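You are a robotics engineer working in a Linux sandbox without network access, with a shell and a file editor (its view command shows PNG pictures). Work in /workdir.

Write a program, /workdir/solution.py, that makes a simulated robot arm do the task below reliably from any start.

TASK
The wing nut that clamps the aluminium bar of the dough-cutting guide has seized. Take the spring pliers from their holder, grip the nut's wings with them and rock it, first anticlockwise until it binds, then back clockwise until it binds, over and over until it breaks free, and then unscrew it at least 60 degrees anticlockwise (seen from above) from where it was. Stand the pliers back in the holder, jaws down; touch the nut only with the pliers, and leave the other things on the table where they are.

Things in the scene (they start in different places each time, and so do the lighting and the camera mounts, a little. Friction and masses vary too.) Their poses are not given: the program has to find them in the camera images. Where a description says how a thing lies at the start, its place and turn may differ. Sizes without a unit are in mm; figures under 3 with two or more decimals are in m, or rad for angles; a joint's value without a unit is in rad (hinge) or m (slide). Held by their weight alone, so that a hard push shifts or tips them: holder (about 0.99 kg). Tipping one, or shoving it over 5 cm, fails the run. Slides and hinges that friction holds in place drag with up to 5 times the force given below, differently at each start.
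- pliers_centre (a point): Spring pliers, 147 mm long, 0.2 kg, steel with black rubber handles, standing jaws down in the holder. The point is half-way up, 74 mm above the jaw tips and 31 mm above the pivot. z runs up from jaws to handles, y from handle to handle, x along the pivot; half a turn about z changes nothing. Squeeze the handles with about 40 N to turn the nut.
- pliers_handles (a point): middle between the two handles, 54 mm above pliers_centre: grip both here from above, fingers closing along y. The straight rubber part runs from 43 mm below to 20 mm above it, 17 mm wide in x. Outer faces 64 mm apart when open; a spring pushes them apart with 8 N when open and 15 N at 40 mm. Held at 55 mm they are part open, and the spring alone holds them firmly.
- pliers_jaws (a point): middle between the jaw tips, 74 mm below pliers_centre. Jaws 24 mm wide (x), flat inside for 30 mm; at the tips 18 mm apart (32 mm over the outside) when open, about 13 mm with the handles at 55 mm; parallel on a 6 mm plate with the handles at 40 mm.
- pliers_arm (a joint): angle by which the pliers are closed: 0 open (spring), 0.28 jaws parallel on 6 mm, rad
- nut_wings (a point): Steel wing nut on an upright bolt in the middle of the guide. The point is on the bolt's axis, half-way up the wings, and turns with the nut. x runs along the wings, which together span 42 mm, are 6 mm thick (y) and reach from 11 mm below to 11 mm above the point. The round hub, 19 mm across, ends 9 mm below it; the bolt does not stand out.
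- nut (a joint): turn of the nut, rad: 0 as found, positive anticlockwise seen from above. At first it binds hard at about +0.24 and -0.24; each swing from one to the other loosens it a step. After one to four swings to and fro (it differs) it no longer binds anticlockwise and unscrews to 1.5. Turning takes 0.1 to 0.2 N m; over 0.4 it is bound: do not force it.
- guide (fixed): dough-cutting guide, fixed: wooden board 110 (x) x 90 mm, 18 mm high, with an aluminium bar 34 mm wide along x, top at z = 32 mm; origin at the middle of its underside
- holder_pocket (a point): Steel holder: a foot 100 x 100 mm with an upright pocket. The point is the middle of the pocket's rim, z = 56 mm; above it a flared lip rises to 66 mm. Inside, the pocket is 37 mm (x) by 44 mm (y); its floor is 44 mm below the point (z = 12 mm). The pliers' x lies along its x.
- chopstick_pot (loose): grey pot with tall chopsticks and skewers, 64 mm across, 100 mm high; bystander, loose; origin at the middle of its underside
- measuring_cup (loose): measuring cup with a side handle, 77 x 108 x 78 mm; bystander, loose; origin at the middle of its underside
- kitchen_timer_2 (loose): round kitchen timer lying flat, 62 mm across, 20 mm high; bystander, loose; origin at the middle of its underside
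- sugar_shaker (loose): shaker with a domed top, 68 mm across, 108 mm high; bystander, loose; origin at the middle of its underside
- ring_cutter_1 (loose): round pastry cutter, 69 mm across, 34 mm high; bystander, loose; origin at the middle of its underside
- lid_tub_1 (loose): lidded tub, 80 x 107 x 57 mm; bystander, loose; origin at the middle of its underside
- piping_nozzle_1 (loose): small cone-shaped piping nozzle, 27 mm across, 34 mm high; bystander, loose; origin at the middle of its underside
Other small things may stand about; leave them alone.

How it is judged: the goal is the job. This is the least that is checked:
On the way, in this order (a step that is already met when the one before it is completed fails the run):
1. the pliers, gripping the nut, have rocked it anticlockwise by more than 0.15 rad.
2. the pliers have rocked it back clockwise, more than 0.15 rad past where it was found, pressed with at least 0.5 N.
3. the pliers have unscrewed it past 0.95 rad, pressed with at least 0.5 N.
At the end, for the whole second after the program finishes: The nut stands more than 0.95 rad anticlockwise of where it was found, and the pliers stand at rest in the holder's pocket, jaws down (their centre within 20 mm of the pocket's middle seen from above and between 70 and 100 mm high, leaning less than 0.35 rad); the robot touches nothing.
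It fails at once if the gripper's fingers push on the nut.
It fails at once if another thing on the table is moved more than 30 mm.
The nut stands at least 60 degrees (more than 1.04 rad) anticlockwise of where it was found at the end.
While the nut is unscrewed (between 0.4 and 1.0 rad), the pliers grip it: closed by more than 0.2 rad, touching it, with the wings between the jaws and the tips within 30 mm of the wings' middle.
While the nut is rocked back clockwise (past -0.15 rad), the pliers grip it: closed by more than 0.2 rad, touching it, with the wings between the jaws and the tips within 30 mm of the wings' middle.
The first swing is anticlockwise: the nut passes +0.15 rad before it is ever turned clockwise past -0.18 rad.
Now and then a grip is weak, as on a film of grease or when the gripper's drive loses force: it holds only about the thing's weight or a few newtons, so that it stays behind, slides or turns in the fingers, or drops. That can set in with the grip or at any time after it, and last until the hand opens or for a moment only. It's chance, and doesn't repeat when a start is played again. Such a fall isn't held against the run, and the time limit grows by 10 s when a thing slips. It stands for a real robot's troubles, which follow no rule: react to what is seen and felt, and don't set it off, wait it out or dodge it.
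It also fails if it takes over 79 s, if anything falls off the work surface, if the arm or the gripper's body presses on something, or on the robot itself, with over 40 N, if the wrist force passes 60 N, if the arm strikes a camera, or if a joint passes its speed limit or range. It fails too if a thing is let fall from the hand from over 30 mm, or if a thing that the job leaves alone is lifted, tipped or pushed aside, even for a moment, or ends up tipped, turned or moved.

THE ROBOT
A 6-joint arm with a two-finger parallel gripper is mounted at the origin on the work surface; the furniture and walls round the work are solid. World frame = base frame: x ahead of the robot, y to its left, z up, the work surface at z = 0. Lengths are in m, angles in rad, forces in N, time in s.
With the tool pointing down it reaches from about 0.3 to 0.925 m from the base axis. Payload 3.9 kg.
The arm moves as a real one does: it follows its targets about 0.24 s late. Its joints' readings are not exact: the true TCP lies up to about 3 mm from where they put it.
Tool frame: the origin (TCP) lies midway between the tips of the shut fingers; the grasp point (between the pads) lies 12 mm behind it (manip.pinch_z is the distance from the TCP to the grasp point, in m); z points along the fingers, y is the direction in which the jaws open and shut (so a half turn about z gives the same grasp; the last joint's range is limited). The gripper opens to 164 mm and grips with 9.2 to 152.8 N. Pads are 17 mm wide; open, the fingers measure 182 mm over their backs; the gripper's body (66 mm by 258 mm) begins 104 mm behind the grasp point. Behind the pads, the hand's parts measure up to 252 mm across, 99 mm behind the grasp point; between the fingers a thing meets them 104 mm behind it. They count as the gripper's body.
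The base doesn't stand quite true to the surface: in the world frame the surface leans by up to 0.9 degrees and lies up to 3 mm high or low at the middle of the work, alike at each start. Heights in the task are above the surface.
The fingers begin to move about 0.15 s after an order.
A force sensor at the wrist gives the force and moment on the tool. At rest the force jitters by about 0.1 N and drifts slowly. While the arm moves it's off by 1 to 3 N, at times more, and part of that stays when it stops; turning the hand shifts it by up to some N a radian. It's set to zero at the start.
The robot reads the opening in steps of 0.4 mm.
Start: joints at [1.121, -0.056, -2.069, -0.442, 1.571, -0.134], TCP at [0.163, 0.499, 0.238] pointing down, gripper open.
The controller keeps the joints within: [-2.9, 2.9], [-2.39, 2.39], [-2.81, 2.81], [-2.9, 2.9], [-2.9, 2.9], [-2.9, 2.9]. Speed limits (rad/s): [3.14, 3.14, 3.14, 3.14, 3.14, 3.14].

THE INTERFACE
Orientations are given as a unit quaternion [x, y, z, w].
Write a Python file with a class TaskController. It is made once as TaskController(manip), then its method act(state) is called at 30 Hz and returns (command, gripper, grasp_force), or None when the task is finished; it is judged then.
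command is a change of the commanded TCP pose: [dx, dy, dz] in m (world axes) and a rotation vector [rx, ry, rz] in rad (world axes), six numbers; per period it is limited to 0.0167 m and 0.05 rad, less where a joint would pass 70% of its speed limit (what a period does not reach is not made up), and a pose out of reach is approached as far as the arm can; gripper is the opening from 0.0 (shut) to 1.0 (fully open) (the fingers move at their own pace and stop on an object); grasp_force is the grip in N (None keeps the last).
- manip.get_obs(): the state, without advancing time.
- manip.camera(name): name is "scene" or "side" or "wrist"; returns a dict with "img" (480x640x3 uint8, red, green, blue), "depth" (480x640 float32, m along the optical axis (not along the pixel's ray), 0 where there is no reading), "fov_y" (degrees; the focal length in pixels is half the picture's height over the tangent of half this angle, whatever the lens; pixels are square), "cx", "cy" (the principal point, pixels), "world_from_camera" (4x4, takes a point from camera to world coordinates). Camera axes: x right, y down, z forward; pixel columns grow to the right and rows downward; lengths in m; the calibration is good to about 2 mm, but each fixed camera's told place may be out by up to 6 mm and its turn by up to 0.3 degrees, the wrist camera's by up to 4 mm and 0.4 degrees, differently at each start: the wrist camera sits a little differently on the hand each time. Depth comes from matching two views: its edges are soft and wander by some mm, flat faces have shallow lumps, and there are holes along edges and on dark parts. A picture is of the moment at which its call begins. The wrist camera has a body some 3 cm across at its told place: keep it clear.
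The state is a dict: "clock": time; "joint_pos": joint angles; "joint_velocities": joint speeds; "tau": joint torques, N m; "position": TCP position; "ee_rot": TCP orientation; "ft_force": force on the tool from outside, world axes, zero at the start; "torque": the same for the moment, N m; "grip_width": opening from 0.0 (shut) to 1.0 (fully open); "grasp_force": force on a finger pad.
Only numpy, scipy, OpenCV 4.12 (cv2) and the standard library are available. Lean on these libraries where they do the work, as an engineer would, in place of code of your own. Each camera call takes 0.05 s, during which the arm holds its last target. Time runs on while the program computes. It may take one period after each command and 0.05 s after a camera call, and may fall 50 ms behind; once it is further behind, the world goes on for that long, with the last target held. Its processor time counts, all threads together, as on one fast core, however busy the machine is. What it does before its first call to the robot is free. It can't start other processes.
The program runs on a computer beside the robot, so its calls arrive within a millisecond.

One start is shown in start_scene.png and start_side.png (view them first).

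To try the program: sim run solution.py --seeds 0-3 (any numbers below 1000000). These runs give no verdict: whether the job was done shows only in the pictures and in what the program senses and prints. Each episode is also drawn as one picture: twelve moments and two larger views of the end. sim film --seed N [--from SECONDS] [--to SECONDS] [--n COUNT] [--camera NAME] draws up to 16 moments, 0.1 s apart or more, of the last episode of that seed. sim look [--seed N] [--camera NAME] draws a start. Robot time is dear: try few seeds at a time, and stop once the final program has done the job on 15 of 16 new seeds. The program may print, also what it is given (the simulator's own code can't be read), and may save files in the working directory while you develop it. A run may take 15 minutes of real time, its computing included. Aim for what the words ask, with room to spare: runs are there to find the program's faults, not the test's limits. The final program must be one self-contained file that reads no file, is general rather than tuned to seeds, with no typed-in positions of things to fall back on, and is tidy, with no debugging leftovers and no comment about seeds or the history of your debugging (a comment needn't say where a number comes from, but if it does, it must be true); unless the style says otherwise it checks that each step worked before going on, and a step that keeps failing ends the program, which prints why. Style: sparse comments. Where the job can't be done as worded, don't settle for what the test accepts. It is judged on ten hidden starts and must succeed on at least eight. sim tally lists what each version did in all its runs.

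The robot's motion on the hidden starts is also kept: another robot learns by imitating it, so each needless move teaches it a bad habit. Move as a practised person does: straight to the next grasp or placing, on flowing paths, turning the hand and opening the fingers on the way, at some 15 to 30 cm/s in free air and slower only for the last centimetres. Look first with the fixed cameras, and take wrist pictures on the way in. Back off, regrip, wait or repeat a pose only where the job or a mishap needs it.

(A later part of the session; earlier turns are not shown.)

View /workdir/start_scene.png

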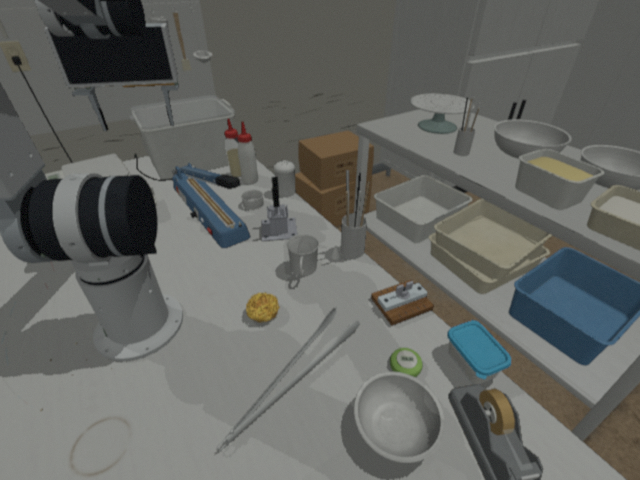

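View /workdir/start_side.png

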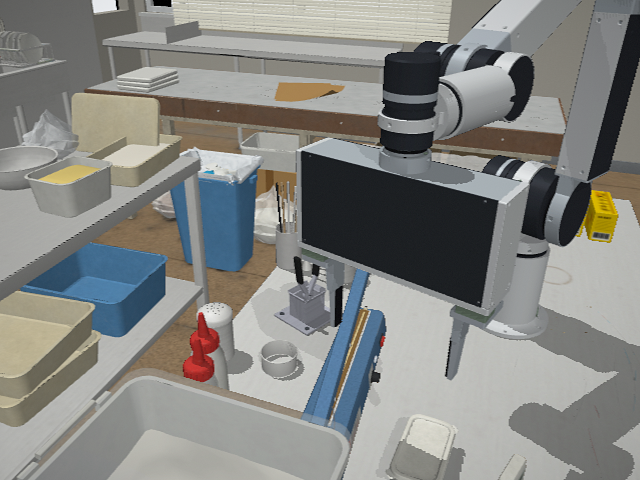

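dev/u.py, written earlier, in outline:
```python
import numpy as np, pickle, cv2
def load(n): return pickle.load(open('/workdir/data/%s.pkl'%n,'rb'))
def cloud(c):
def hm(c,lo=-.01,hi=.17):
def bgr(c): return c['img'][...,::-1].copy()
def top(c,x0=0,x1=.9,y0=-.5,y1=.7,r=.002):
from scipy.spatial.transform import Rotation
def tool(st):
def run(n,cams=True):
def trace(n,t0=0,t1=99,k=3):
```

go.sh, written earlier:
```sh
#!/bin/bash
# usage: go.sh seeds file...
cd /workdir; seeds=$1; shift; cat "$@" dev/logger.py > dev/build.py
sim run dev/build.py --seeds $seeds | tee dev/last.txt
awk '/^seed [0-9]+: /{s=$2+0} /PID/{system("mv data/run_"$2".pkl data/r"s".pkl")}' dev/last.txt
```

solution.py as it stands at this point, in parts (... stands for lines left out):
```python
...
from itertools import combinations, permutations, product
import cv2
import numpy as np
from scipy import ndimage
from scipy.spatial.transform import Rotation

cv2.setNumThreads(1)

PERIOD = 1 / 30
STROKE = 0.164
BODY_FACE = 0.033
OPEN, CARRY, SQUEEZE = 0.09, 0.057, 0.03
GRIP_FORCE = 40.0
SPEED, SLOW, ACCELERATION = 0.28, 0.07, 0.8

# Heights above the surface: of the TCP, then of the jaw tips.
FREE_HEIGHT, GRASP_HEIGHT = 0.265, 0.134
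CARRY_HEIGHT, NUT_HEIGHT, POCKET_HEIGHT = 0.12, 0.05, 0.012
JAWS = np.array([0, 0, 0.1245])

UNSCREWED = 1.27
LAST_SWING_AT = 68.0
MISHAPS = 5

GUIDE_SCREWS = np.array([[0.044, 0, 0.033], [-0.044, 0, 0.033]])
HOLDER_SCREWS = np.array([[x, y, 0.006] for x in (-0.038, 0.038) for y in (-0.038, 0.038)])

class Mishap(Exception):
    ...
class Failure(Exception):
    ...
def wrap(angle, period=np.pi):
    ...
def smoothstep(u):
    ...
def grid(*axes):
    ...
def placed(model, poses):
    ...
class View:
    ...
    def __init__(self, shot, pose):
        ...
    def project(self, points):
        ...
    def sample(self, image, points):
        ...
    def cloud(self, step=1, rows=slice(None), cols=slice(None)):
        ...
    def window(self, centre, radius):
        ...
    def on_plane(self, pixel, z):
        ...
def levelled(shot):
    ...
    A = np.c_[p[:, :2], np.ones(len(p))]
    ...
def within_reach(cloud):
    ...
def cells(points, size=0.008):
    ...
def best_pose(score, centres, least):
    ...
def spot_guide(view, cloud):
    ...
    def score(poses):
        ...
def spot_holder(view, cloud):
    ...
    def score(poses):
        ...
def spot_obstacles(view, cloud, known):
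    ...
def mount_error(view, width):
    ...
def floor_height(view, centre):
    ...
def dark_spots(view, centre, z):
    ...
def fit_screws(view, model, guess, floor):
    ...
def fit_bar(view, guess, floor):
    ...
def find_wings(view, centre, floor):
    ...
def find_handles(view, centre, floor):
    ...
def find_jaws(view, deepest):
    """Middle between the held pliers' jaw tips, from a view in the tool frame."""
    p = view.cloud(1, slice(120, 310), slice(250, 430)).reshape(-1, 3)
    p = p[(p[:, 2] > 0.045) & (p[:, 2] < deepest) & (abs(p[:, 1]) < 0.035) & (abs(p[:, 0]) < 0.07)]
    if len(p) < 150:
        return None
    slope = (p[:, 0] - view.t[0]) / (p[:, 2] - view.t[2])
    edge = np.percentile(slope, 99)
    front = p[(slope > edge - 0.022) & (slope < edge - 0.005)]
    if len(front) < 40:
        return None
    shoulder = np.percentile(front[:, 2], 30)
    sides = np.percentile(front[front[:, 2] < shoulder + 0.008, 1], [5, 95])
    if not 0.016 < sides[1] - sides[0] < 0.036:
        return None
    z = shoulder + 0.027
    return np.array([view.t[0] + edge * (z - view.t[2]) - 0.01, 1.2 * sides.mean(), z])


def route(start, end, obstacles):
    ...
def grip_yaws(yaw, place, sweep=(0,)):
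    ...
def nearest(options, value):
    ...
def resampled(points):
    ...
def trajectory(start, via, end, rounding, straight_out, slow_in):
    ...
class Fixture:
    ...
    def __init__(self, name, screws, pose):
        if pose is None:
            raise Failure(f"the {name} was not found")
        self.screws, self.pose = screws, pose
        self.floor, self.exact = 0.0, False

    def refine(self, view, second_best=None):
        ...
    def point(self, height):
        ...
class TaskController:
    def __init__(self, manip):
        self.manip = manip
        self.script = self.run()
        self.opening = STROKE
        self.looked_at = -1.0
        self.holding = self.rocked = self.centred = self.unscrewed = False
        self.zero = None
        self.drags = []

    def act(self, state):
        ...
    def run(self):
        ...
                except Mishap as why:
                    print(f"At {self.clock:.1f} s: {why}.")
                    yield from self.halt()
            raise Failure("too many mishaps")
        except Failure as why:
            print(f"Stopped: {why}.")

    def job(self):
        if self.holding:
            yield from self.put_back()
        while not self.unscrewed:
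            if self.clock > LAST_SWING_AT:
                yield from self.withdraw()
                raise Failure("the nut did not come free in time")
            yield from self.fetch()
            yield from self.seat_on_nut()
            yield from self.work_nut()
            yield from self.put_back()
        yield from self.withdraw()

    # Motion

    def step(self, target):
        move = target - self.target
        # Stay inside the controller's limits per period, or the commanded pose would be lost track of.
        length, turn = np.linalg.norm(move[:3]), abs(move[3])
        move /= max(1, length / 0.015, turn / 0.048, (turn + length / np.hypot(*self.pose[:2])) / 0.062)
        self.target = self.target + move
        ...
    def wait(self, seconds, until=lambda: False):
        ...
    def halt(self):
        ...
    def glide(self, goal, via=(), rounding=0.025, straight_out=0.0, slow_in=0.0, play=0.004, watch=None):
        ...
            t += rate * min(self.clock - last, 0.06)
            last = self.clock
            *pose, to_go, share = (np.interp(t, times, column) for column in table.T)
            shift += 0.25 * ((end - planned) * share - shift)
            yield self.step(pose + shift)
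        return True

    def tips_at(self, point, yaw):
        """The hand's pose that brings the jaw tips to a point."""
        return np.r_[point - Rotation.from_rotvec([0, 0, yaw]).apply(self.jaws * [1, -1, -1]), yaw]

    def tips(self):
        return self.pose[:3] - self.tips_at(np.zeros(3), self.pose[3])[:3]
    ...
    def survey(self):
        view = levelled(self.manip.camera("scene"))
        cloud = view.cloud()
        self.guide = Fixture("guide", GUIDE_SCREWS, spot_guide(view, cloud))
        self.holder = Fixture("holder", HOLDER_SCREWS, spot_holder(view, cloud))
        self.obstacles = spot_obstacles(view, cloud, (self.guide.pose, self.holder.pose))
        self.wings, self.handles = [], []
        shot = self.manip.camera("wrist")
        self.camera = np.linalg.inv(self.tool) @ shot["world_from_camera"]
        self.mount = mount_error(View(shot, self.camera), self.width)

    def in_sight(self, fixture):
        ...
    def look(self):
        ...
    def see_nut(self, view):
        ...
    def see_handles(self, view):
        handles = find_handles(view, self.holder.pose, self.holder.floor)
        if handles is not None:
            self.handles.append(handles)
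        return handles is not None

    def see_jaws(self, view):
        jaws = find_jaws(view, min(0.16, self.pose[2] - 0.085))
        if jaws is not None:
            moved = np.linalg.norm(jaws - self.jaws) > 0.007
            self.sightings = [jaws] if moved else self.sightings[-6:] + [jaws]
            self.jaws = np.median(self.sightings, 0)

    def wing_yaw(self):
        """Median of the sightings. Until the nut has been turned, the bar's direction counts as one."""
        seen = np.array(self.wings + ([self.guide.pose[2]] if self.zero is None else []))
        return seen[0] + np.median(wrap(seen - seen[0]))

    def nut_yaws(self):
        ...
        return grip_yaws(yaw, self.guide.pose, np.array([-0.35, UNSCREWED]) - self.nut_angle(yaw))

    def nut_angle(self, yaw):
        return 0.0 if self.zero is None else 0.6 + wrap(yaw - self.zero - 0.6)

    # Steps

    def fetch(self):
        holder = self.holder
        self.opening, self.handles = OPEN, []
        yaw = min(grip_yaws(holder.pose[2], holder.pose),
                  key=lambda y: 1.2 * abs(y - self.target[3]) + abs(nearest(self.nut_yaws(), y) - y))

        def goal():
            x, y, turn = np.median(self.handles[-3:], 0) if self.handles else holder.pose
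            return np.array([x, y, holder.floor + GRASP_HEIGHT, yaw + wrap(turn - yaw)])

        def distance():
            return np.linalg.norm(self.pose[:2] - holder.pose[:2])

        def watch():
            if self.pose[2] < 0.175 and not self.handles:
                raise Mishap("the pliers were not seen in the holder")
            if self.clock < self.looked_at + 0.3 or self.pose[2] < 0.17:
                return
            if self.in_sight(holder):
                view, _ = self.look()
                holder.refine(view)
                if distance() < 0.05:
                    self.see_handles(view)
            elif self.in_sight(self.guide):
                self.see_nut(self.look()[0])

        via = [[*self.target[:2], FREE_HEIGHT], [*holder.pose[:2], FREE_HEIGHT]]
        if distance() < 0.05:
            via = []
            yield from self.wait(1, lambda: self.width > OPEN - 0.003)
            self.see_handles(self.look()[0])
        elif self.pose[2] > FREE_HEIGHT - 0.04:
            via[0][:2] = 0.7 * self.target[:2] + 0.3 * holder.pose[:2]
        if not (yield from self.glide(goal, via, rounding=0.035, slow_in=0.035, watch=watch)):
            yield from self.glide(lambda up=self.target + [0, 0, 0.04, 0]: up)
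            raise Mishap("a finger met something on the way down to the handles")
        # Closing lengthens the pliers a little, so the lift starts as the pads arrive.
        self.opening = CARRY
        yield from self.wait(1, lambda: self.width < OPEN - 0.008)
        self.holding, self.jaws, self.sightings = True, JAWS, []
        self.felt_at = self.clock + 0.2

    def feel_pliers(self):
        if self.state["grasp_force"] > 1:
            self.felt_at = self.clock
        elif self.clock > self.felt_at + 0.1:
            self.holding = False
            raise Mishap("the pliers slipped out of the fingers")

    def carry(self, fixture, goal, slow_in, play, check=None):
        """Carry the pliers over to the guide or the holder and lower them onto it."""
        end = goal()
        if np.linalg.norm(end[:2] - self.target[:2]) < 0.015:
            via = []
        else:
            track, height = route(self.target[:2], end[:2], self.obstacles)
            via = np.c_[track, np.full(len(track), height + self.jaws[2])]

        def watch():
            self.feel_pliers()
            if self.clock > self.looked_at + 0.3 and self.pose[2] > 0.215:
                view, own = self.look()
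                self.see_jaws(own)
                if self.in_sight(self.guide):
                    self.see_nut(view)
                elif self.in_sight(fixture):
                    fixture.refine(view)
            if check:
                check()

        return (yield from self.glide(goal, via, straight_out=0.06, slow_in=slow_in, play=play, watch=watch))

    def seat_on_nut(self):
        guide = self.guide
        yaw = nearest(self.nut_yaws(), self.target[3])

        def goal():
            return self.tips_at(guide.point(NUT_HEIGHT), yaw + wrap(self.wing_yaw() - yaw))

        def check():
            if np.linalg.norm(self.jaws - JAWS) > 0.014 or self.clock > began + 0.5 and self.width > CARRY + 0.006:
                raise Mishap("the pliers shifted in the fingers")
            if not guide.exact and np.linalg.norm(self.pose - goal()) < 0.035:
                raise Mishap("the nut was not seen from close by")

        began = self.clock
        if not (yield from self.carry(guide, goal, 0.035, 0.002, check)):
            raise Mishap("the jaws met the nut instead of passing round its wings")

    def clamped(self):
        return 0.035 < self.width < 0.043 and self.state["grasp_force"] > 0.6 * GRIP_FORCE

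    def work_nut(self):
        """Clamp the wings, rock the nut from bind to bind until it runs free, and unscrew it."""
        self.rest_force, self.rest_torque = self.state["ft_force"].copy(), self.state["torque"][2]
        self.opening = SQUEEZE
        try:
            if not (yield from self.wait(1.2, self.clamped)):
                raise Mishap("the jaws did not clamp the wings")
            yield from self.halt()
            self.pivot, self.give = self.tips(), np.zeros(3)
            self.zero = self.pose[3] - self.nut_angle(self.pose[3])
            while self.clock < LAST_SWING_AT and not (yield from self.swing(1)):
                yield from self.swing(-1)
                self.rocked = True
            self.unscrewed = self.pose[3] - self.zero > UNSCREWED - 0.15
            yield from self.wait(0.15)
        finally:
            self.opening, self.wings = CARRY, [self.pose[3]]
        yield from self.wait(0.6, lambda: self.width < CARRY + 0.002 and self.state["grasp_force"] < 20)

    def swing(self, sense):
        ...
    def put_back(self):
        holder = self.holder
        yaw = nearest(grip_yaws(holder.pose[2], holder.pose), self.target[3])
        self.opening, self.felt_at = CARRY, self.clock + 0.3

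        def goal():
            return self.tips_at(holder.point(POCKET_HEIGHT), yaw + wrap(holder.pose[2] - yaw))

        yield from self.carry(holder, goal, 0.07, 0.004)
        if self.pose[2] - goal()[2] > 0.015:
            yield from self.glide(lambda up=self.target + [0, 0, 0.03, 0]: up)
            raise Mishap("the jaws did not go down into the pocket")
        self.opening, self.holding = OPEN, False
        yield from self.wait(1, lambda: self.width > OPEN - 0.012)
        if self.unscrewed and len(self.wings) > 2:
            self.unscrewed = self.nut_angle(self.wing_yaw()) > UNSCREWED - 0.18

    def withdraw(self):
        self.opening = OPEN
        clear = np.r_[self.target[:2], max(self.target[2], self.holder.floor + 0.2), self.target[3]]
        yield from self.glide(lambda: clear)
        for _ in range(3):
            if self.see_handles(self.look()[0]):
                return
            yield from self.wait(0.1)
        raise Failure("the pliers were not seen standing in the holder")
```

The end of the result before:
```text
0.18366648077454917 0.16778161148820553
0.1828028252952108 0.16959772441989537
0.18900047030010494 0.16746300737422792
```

```bash
cd /workdir; python3 - <<'E'
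s=open('solution.py').read()
def rep(a,b):
    global s
    assert s.count(a)==1,a
    s=s.replace(a,b)
rep("OPEN, CARRY, SQUEEZE = 0.09, 0.057, 0.03","WIDE, OPEN, CARRY, SQUEEZE = 0.105, 0.09, 0.057, 0.03")
rep("JAWS = np.array([0, 0, 0.1245])\n","JAWS = np.array([0, 0, 0.1245])\nON_NUT = 0.028  # pliers stand this much higher on the nut than in the holder\n")
rep("if not 0.016 < sides","if not 0.011 < sides")
rep("self.holding = self.rocked =","self.holding = self.seated = self.rocked =")
a=s.index("    def job(self)"); b=s.index("    # Motion")
s=s[:a]+'''    def job(self):
        """Do the job, or go on with it after a mishap, starting with a fresh grip."""
        if self.holding:
            yield from self.stand_on_nut() if self.seated else self.put_back()
        while not (self.unscrewed and self.stand is self.holder):
            if self.clock > LAST_SWING_AT and self.stand is self.holder:
                yield from self.withdraw()
                raise Failure("the nut did not come free in time")
            yield from self.fetch()
            if not self.unscrewed:
                yield from self.seat_on_nut()
                yield from self.work_nut()
            yield from self.put_back()
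        yield from self.withdraw()

'''+s[b:]
rep("        self.wings, self.handles = [], []\n","        self.stand, self.wings, self.handles = self.holder, [], []\n")
rep('''        handles = find_handles(view, self.holder.pose, self.holder.floor)
''','''        handles = find_handles(view, self.stand.pose, self.stand_level())
''')
rep('''    def wing_yaw(self):''','''    def check_standing(self):
        for _ in range(4):
            if self.see_handles(self.look()[0]):
                return
            yield from self.wait(0.15)
        raise Failure(f"the pliers are not standing at the {self.stand.name}; they seem to have fallen")

    def stand_level(self):
        return self.stand.floor + (ON_NUT if self.stand is self.guide else 0)

    def wing_yaw(self):''')
rep("        self.screws, self.pose = screws, pose\n","        self.name, self.screws, self.pose = name, screws, pose\n")
a=s.index("    def fetch(self)"); b=s.index("    def carry(self")
s=s[:a]+'''    def fetch(self):
        """Grip the handles of the pliers where they stand."""
        stand = self.stand
        self.opening, self.handles = OPEN if stand is self.holder else WIDE, []

        def goal():
            x, y, turn = np.median(self.handles[-3:], 0) if self.handles else stand.pose
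            if stand is self.guide:
                x, y = stand.pose[:2]
            return np.array([x, y, self.stand_level() + GRASP_HEIGHT, yaw + wrap(turn - yaw)])

        def watch():
            if self.pose[2] < 0.175 and not self.handles:
                raise Mishap("the handles were not seen on the way down")
            if self.clock < self.looked_at + (0.3 if self.handles else 0.2) or self.pose[2] < 0.17:
                return
            if self.in_sight(stand):
                view, _ = self.look()
                stand.refine(view)
                if self.distance(stand) < 0.05:
                    self.see_handles(view)
            elif self.in_sight(self.guide):
                self.see_nut(self.look()[0])

        if self.distance(stand) < 0.05:
            yield from self.wait(1, lambda: self.width > self.opening - 0.003)
            yield from self.check_standing()
            yaw = nearest(grip_yaws(self.handles[-1][2], stand.pose), self.target[3])
            above = np.r_[goal()[:2], self.target[2]]
            arrived = yield from self.glide(goal, [above], rounding=0.005, slow_in=0.035)
        else:
            yaw = min(grip_yaws(stand.pose[2], stand.pose),
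                      key=lambda y: 1.2 * abs(y - self.target[3]) + abs(nearest(self.nut_yaws(), y) - y))
            via = [[*(u * stand.pose[:2] + (1 - u) * self.target[:2]), FREE_HEIGHT] for u in (0.3, 1)]
            arrived = yield from self.glide(goal, via, rounding=0.035, slow_in=0.035, watch=watch)
        if not arrived:
            yield from self.rise(0.04)
            raise Mishap("a finger met something on the way down to the handles")
        # Closing lengthens the pliers a little, so the lift starts as the pads arrive.
        self.opening = CARRY
        yield from self.wait(1, lambda: self.width < 0.082)
        self.holding, self.jaws, self.sightings = True, JAWS, []
        self.felt_at = self.gripped_at = self.clock + 0.3

    def feel_pliers(self):
        if self.state["grasp_force"] > 1:
            self.felt_at = max(self.clock, self.felt_at)
        elif self.clock > self.felt_at + 0.1:
            self.holding, self.stand = False, min(self.holder, self.guide, key=self.distance)
            if self.distance(self.stand) > 0.045:
                raise Failure("the pliers fell on the way, and cannot be picked up lying down")
            raise Mishap("the pliers slipped out of the fingers")

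    def slipping(self):
        sprung = self.clock > self.gripped_at + 0.2 and self.width > CARRY + 0.006
        return sprung or np.linalg.norm(self.jaws - JAWS) > 0.012

'''+s[b:]
rep('''            if check:
                check()
''','''            if self.slipping():
                self.opening = SQUEEZE
            if check:
                check()
''')
rep('''            if np.linalg.norm(self.jaws - JAWS) > 0.014 or self.clock > began + 0.5 and self.width > CARRY + 0.006:
''','''            if self.slipping():
''')
rep("        began = self.clock\n","")
rep('''passing round its wings")
''','''passing round its wings")
        self.seated = True
''')
rep('''        self.rest_force, self.rest_torque =''','''        yield from self.wait(self.gripped_at - self.clock)
        self.rest_force, self.rest_torque =''')
rep('''self.state["grasp_force"] < 20)
''','''self.state["grasp_force"] < 20)
        self.seated, self.felt_at, self.gripped_at = False, self.clock + 0.3, self.clock
''')
rep("        self.opening, self.felt_at = CARRY, self.clock + 0.3\n","")
rep("yield from self.glide(lambda up=self.target + [0, 0, 0.03, 0]: up)","yield from self.rise(0.03)")
rep('''        self.opening, self.holding = OPEN, False
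        yield from self.wait(1, lambda: self.width > OPEN - 0.012)
''','''        yield from self.release(holder)
''')
s=s[:s.index("    def withdraw(self)")]+'''    def stand_on_nut(self):
        end = self.tips_at(self.guide.point(POCKET_HEIGHT + ON_NUT + 0.005), self.pose[3])
        yield from self.glide(lambda: end, slow_in=0.02)
        yield from self.release(self.guide)

    def release(self, stand):
        self.opening, self.stand, self.holding, self.seated = OPEN, stand, False, False
        yield from self.wait(1, lambda: self.width > OPEN - 0.012)

    def withdraw(self):
        self.opening = OPEN
        yield from self.rise(max(self.holder.floor + 0.2 - self.target[2], 0.005))
        yield from self.check_standing()
'''
rep('''    def tips_at(''','''    def rise(self, height):
        end = self.target + [0, 0, height, 0]
        yield from self.glide(lambda: end)

    def distance(self, fixture):
        return np.linalg.norm(self.pose[:2] - fixture.pose[:2])

    def tips_at(''')
open('solution.py','w').write(s)
E
cat > dev/inj2.py <<'E'

_act0 = TaskController.act
def _act(self, st):
    r = _act0(self, st)
    if r is None: return r
    c, g, f = r
    k = getattr(self, 'k', 0); on = getattr(self, 'on', False)
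    if k == 0 and self.holding: on = True
    if k == 1 and self.seated and self.rocked and self.pose[3] - self.zero > .05: on = True
    if k == 2 and self.seated and self.rocked and self.pose[3] - self.zero > .6: on = True
    if k == 3 and self.unscrewed and not self.seated: on = True
    if on and self.opening > .08: on = False; k += 1
    if on:
        if k in (0, 3): g = .0715 / STROKE
        else: f = 9.2
    self.k, self.on = k, on
    return c, g, f
TaskController.act = _act
E
cat > dev/inj3.py <<'E'

GRASP_HEIGHT = .151
_pb = TaskController.put_back
def _p(self):
    global GRASP_HEIGHT
    GRASP_HEIGHT = .134
    yield from _pb(self)
TaskController.put_back = _p
E
dev/go.sh 7,9 solution.py dev/inj2.py | grep -v -e PID -e printed; dev/go.sh 12 solution.py dev/inj3.py | grep -v -e PID -e printed; cd dev; python3 -c "
from u import *
plot([7,9,12])"
```

View /workdir/pics/d.png

```text
seed 7: ran (15.68 s)
  peaks (forces smoothed over 0.04 s; joint_speed as a share of its limit): {'wrist_N': 14.4, 'joint_speed': 0.54}
    3.6 fetched [0.4514 0.124  2.6365] True [[0.0, 0.0003, -0.0147], [0.0004, -0.0001, -0.019]]
    At 4.0 s: the pliers slipped out of the fingers.
    5.3 fetched [0.4514 0.124  2.6365] True [[-0.0013, -0.0007, -0.0216]]
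    8.7 seated [ 0.494  -0.2702  0.6584] [-0.01 -0.02 -0.11] [-0.0006  0.0007  0.1242] 6
    At 12.8 s: the grip on the nut gave way.
    Stopped: the pliers are not standing at the guide; they seem to have fallen.
seed 9: ran (15.27 s)
  peaks (forces smoothed over 0.04 s; joint_speed as a share of its limit): {'wrist_N': 14.04, 'joint_speed': 0.4}
    3.2 fetched [0.416  0.2223 2.9622] True [[0.0002, 0.0017, -0.0213], [-0.0001, 0.0008, -0.0079]]
    At 3.6 s: the pliers slipped out of the fingers.
    5.0 fetched [0.416  0.2223 2.9622] True [[-0.0014, -0.0002, -0.0182]]
    8.4 seated [ 0.4992 -0.2107  2.9644] [ 0.   -0.04] [0.001  0.0006 0.1251] 7
    At 12.4 s: the grip on the nut gave way.
    Stopped: the pliers are not standing at the guide; they seem to have fallen.
seed 7 drawn, picture: /workdir/pics/film_60_7.png
seed 9 drawn, picture: /workdir/pics/film_60_9.png
2 run
seed 12: ran (33.1 s)
  peaks (forces smoothed over 0.04 s; joint_speed as a share of its limit): {'wrist_N': 17.75, 'joint_speed': 0.41}
    4.6 fetched [ 0.4902 -0.2202  2.7757] True [[0.0004, 0.0007, 0.0249], [0.0002, 0.0004, 0.0172], [0.0003, 0.0004, 0.0225]]
    At 5.2 s: the pliers shifted in the fingers.
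    7.2 put back [0.0008 0.0011 0.1394] wings False
    8.1 fetched [ 0.4899 -0.2203  2.7784] True [[-0.0007, 0.0016, 0.0058]]
    11.7 seated [0.4926 0.2345 2.5021] [ 0.05  0.04  0.02 -0.02 -0.01] [ 0.0004 -0.0008  0.123 ] 7
    26.9 worked 9 [0.27, -0.26, 0.26] [-0.26, 1.24] drag 0.25 zero-bar 0.016
    31.0 put back [ 0.0003 -0.0007  0.1228] wings [1.27 1.29 1.27 1.27]
    31.8 stands [-0.0003 -0.      0.0009]
    Done: the nut is unscrewed and the pliers stand in the holder.
seed 12 drawn, picture: /workdir/pics/film_61_12.png
1 run
```

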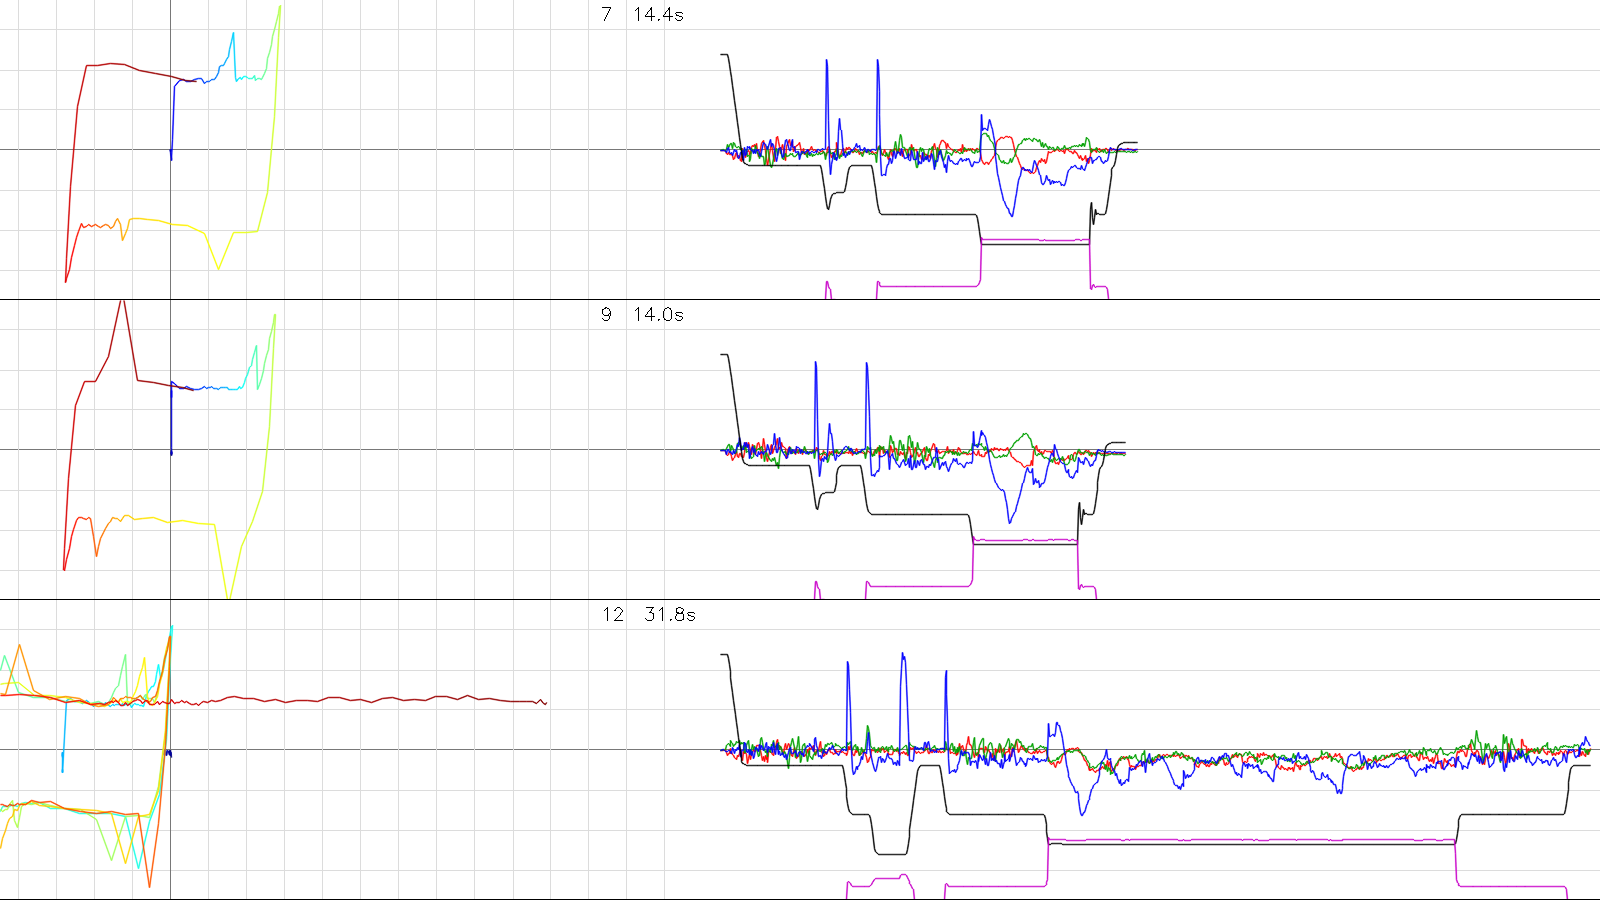

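```bash
cd /workdir/dev; python3 -c "
import sys; sys.path.insert(0,'..')
from u import *
import solution as s
trace(7,12.6,13.9,3)
ims=[]
for n,g in ((7,(.494,-.2702)),(9,(.4992,-.2107))):
  for nm,st,c in run(n)[0][-4::3]:
    P,ok=cloud(c); m=ok&(np.hypot(P[...,0]-g[0],P[...,1]-g[1])<.042)&(P[...,2]<.23); v=s.View(c,c['world_from_camera']); print(np.percentile(P[m][:,2],99)-s.floor_height(v,np.array(g)),st['position'][2])
    ims.append(np.hstack([bgr(c)[100:340,150:520],hm(c,0,.22)[100:340,150:520]]))
cv2.imwrite('../pics/d.png',np.vstack([np.hstack(ims[:2]),np.hstack(ims[2:])]))"
```

View /workdir/pics/d.png

```text
12.65 c 494.2 -268.7 174.4 0.817 p 494.7 -268.4 174.7 0.605 F -2.3 2.5 -2.8 T 0.72 0.82 -0.38 w 30 37.0 g 40.0
12.75 c 494.1 -268.7 174.5 0.785 p 494.7 -268.4 174.7 0.714 F -2.1 1.5 -1.6 T 0.70 0.96 -0.34 w 30 37.0 g 40.0
12.85 c 494.5 -268.7 173.0 0.745 p 494.9 -268.5 174.9 0.764 F -0.3 0.1 -2.7 T -0.03 0.03 0.02 w 57 55.3 g 9.4
12.95 c 494.0 -269.3 168.9 0.754 p 494.9 -268.5 174.9 0.764 F -0.2 0.2 -1.8 T -0.00 0.01 0.00 w 57 60.1 g 8.4
13.05 c 494.0 -269.3 168.7 0.754 p 495.5 -269.0 174.6 0.758 F 0.2 -0.3 -1.4 T -0.05 -0.02 0.00 w 57 57.7 g 8.8
13.15 c 494.0 -269.3 168.7 0.754 p 495.3 -268.8 172.4 0.756 F -0.3 -0.0 -2.3 T -0.01 0.02 0.01 w 90 57.3 g 8.9
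13.25 c 494.0 -269.3 168.7 0.754 p 494.9 -268.5 170.6 0.755 F 0.1 0.0 -2.5 T 0.01 0.02 -0.00 w 90 57.3 g 8.9
13.35 c 494.0 -269.3 168.7 0.754 p 494.7 -268.6 169.9 0.755 F 0.1 -0.4 -2.0 T -0.01 0.02 -0.00 w 90 64.5 g 7.2
13.45 c 494.0 -269.3 168.7 0.754 p 494.7 -268.9 169.9 0.754 F 0.3 -0.5 0.5 T -0.01 -0.01 0.01 w 105 78.4 g 0.0
13.55 c 494.0 -269.3 168.7 0.754 p 494.6 -268.9 169.7 0.754 F 0.0 -0.5 0.1 T -0.01 0.00 -0.01 w 105 88.3 g 0.0
13.65 c 494.0 -269.3 168.7 0.754 p 494.4 -268.9 169.4 0.754 F -0.0 -0.5 0.2 T -0.01 0.02 0.01 w 105 93.1 g 0.0
13.75 c 494.0 -269.3 168.7 0.754 p 494.3 -269.0 169.3 0.754 F -0.1 -0.3 0.0 T -0.01 0.02 -0.00 w 105 103.0 g 0.0
13.90 c 494.0 -269.3 168.7 0.754 p 494.2 -268.9 169.2 0.754 F -0.1 -0.3 0.0 T -0.01 0.02 -0.00 w 105 105.0 g 0.0
0.1651618276233447 0.1693319677227711
0.15362094279790164 0.16914927787799294
0.16590616821482013 0.17078496616280842
0.16755480155834956 0.17064685820882716
```

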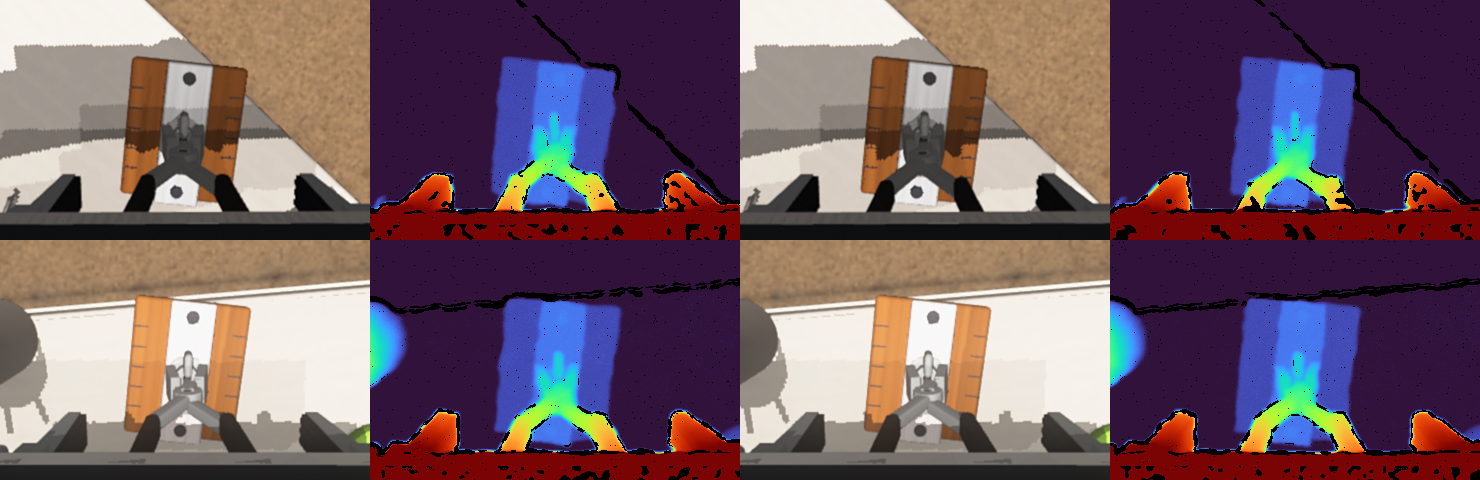

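```bash
cd /workdir; python3 - <<'E'
s=open('solution.py').read()
def rep(a,b):
    global s
    assert s.count(a)==1,a
    s=s.replace(a,b)
rep("0.057, 0.03\n","0.057, 0.02\n")
rep('''        for _ in range(4):
            if self.see_handles(self.look()[0]):
                return
            yield from self.wait(0.15)
''','''        """Look for the handles. If they lean they may be behind the gripper's body, so back off once."""
        for attempt in range(5):
            if self.see_handles(self.look()[0]):
                return
            if attempt == 1:
                yield from self.nudge(self.tool[:3, :3] @ [-0.04, 0, -0.02])
            yield from self.wait(0.15)
''')
rep('''    def rise(self, height):
        end = self.target + [0, 0, height, 0]
''','''    def nudge(self, offset):
        end = self.target + [*offset, 0]
''')
rep("self.rise(0.04)","self.nudge([0, 0, 0.04])")
rep("self.rise(0.03)","self.nudge([0, 0, 0.03])")
rep("self.rise(max(self.holder.floor + 0.2 - self.target[2], 0.005))","self.nudge([0, 0, max(self.holder.floor + 0.2 - self.target[2], 0.005)])")
rep('''            if stand is self.guide:
                x, y = stand.pose[:2]
''','''            x, y = stand.pose[:2] + 1.2 * ([x, y] - stand.pose[:2])  # any lean is greater at the handles' ends
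''')
rep('''        self.holding, self.jaws, self.sightings = True, JAWS, []
''','''        if self.distance(stand) > 0.005:
            yield from self.wait(0.15)
            yield from self.nudge([*(stand.pose[:2] - self.target[:2]), 0.003])  # brings leaning pliers upright
            yield from self.wait(0.2)
        self.holding, self.jaws, self.sightings = True, JAWS, []
''')
rep('''        end = self.tips_at(self.guide.point(POCKET_HEIGHT + ON_NUT + 0.005), self.pose[3])
        yield from self.glide(lambda: end, slow_in=0.02)
''','''        yield from self.wait(0.5, lambda: self.width > CARRY - 0.003)
        yield from self.nudge([0, 0, POCKET_HEIGHT + ON_NUT - NUT_HEIGHT])
        yield from self.wait(0.4, lambda: self.state["ft_force"][2] > self.rest_force[2] + 4)
        yield from self.halt()
''')
rep('''            above = np.r_[goal()[:2], self.target[2]]
''','''            above = np.r_[goal()[:2], self.target[2]]
''')
open('solution.py','w').write(s)
E
dev/go.sh 7,9 solution.py dev/inj2.py | grep -v -e PID -e printed; cd dev; python3 -c "
from u import *
plot([7,9])"
```

View /workdir/pics/d.png

```text
seed 7: ran (37.17 s)
  peaks (forces smoothed over 0.04 s; joint_speed as a share of its limit): {'wrist_N': 21.75, 'joint_speed': 0.55}
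    3.6 fetched [0.4514 0.124  2.6365] True [[0.0, 0.0003, -0.0147], [0.0003, -0.0001, -0.0188]]
    At 4.0 s: the pliers slipped out of the fingers.
    5.3 fetched [0.4514 0.124  2.6365] True [[-0.0013, -0.0007, -0.0211]]
    8.7 seated [ 0.4939 -0.2701  0.6555] [-0.01 -0.01 -0.1 ] [-0.0006  0.0001  0.1242] 6
    At 12.8 s: the grip on the nut gave way.
    14.6 fetched [0.4514 0.124  2.6365] True [[0.0432, -0.3915, -1.8991]]
    At 14.8 s: the jaws met the nut instead of passing round its wings.
    18.8 put back [-0.0041  0.0009  0.1255] wings [0.09 0.01 0.1  0.07]
    19.3 fetched [0.4507 0.1239 2.6302] True [[0.0032, -0.0006, -0.0]]
    22.8 seated [ 0.4942 -0.2703  0.6618] [ 0.08  0.    0.08  0.06  0.03  0.   -0.01] [-0.0035  0.001   0.1243] 6
    At 30.8 s: the grip on the nut gave way.
    33.3 fetched [0.4507 0.1239 2.6302] True [[0.042, -0.3906, -1.3402]]
    33.7 seated [ 0.4942 -0.2703  0.6618] [0.63] [0.     0.     0.1245] 0
    35.3 worked 7 [0.27, -0.26, 0.26] [-0.25, 1.24] drag 0.35 zero-bar -0.008
    At 35.8 s: the pliers slipped out of the fingers.
    Stopped: too many mishaps.
seed 9: ran (39.33 s, 0.05 s of it while the program computed)
  peaks (forces smoothed over 0.04 s; joint_speed as a share of its limit): {'wrist_N': 25.79, 'joint_speed': 0.41}
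    3.2 fetched [0.416  0.2222 2.962 ] True [[0.0003, 0.0017, -0.0225], [-0.0, 0.0007, -0.0118]]
    At 3.7 s: the pliers slipped out of the fingers.
    5.0 fetched [0.416  0.2222 2.962 ] True [[-0.0014, -0.0002, -0.0173]]
    8.4 seated [ 0.4992 -0.2107  2.9646] [-0.01 -0.01] [0.0012 0.0003 0.1246] 7
    At 12.4 s: the grip on the nut gave way.
    15.1 fetched [0.416  0.2222 2.962 ] True [[0.083, -0.4208, 0.0535]]
    15.4 seated [ 0.4992 -0.2107  2.9646] [0.08] [0.     0.     0.1245] 0
    At 25.5 s: the grip on the nut gave way.
    27.4 fetched [0.416  0.2222 2.962 ] True [[0.0824, -0.4317, 0.6425]]
    At 27.6 s: the jaws met the nut instead of passing round its wings.
    31.7 put back [-0.0006  0.0004  0.1262] wings [0.64 0.54 0.59]
    32.3 fetched [0.416  0.2226 2.9634] True [[0.0005, 0.0009, -0.0026]]
    35.8 seated [ 0.4993 -0.2087  2.9408] [0.66 0.56 0.62 0.61 0.59] [0.0004 0.0014 0.1246] 7
    37.5 worked 9 [0.27, -0.26, 0.27] [-0.25, 1.25] drag 0.31 zero-bar 0.022
    At 37.9 s: the pliers slipped out of the fingers.
    Stopped: too many mishaps.
seed 7 drawn, picture: /workdir/pics/film_63_7.png
seed 9 drawn, picture: /workdir/pics/film_63_9.png
2 run
```

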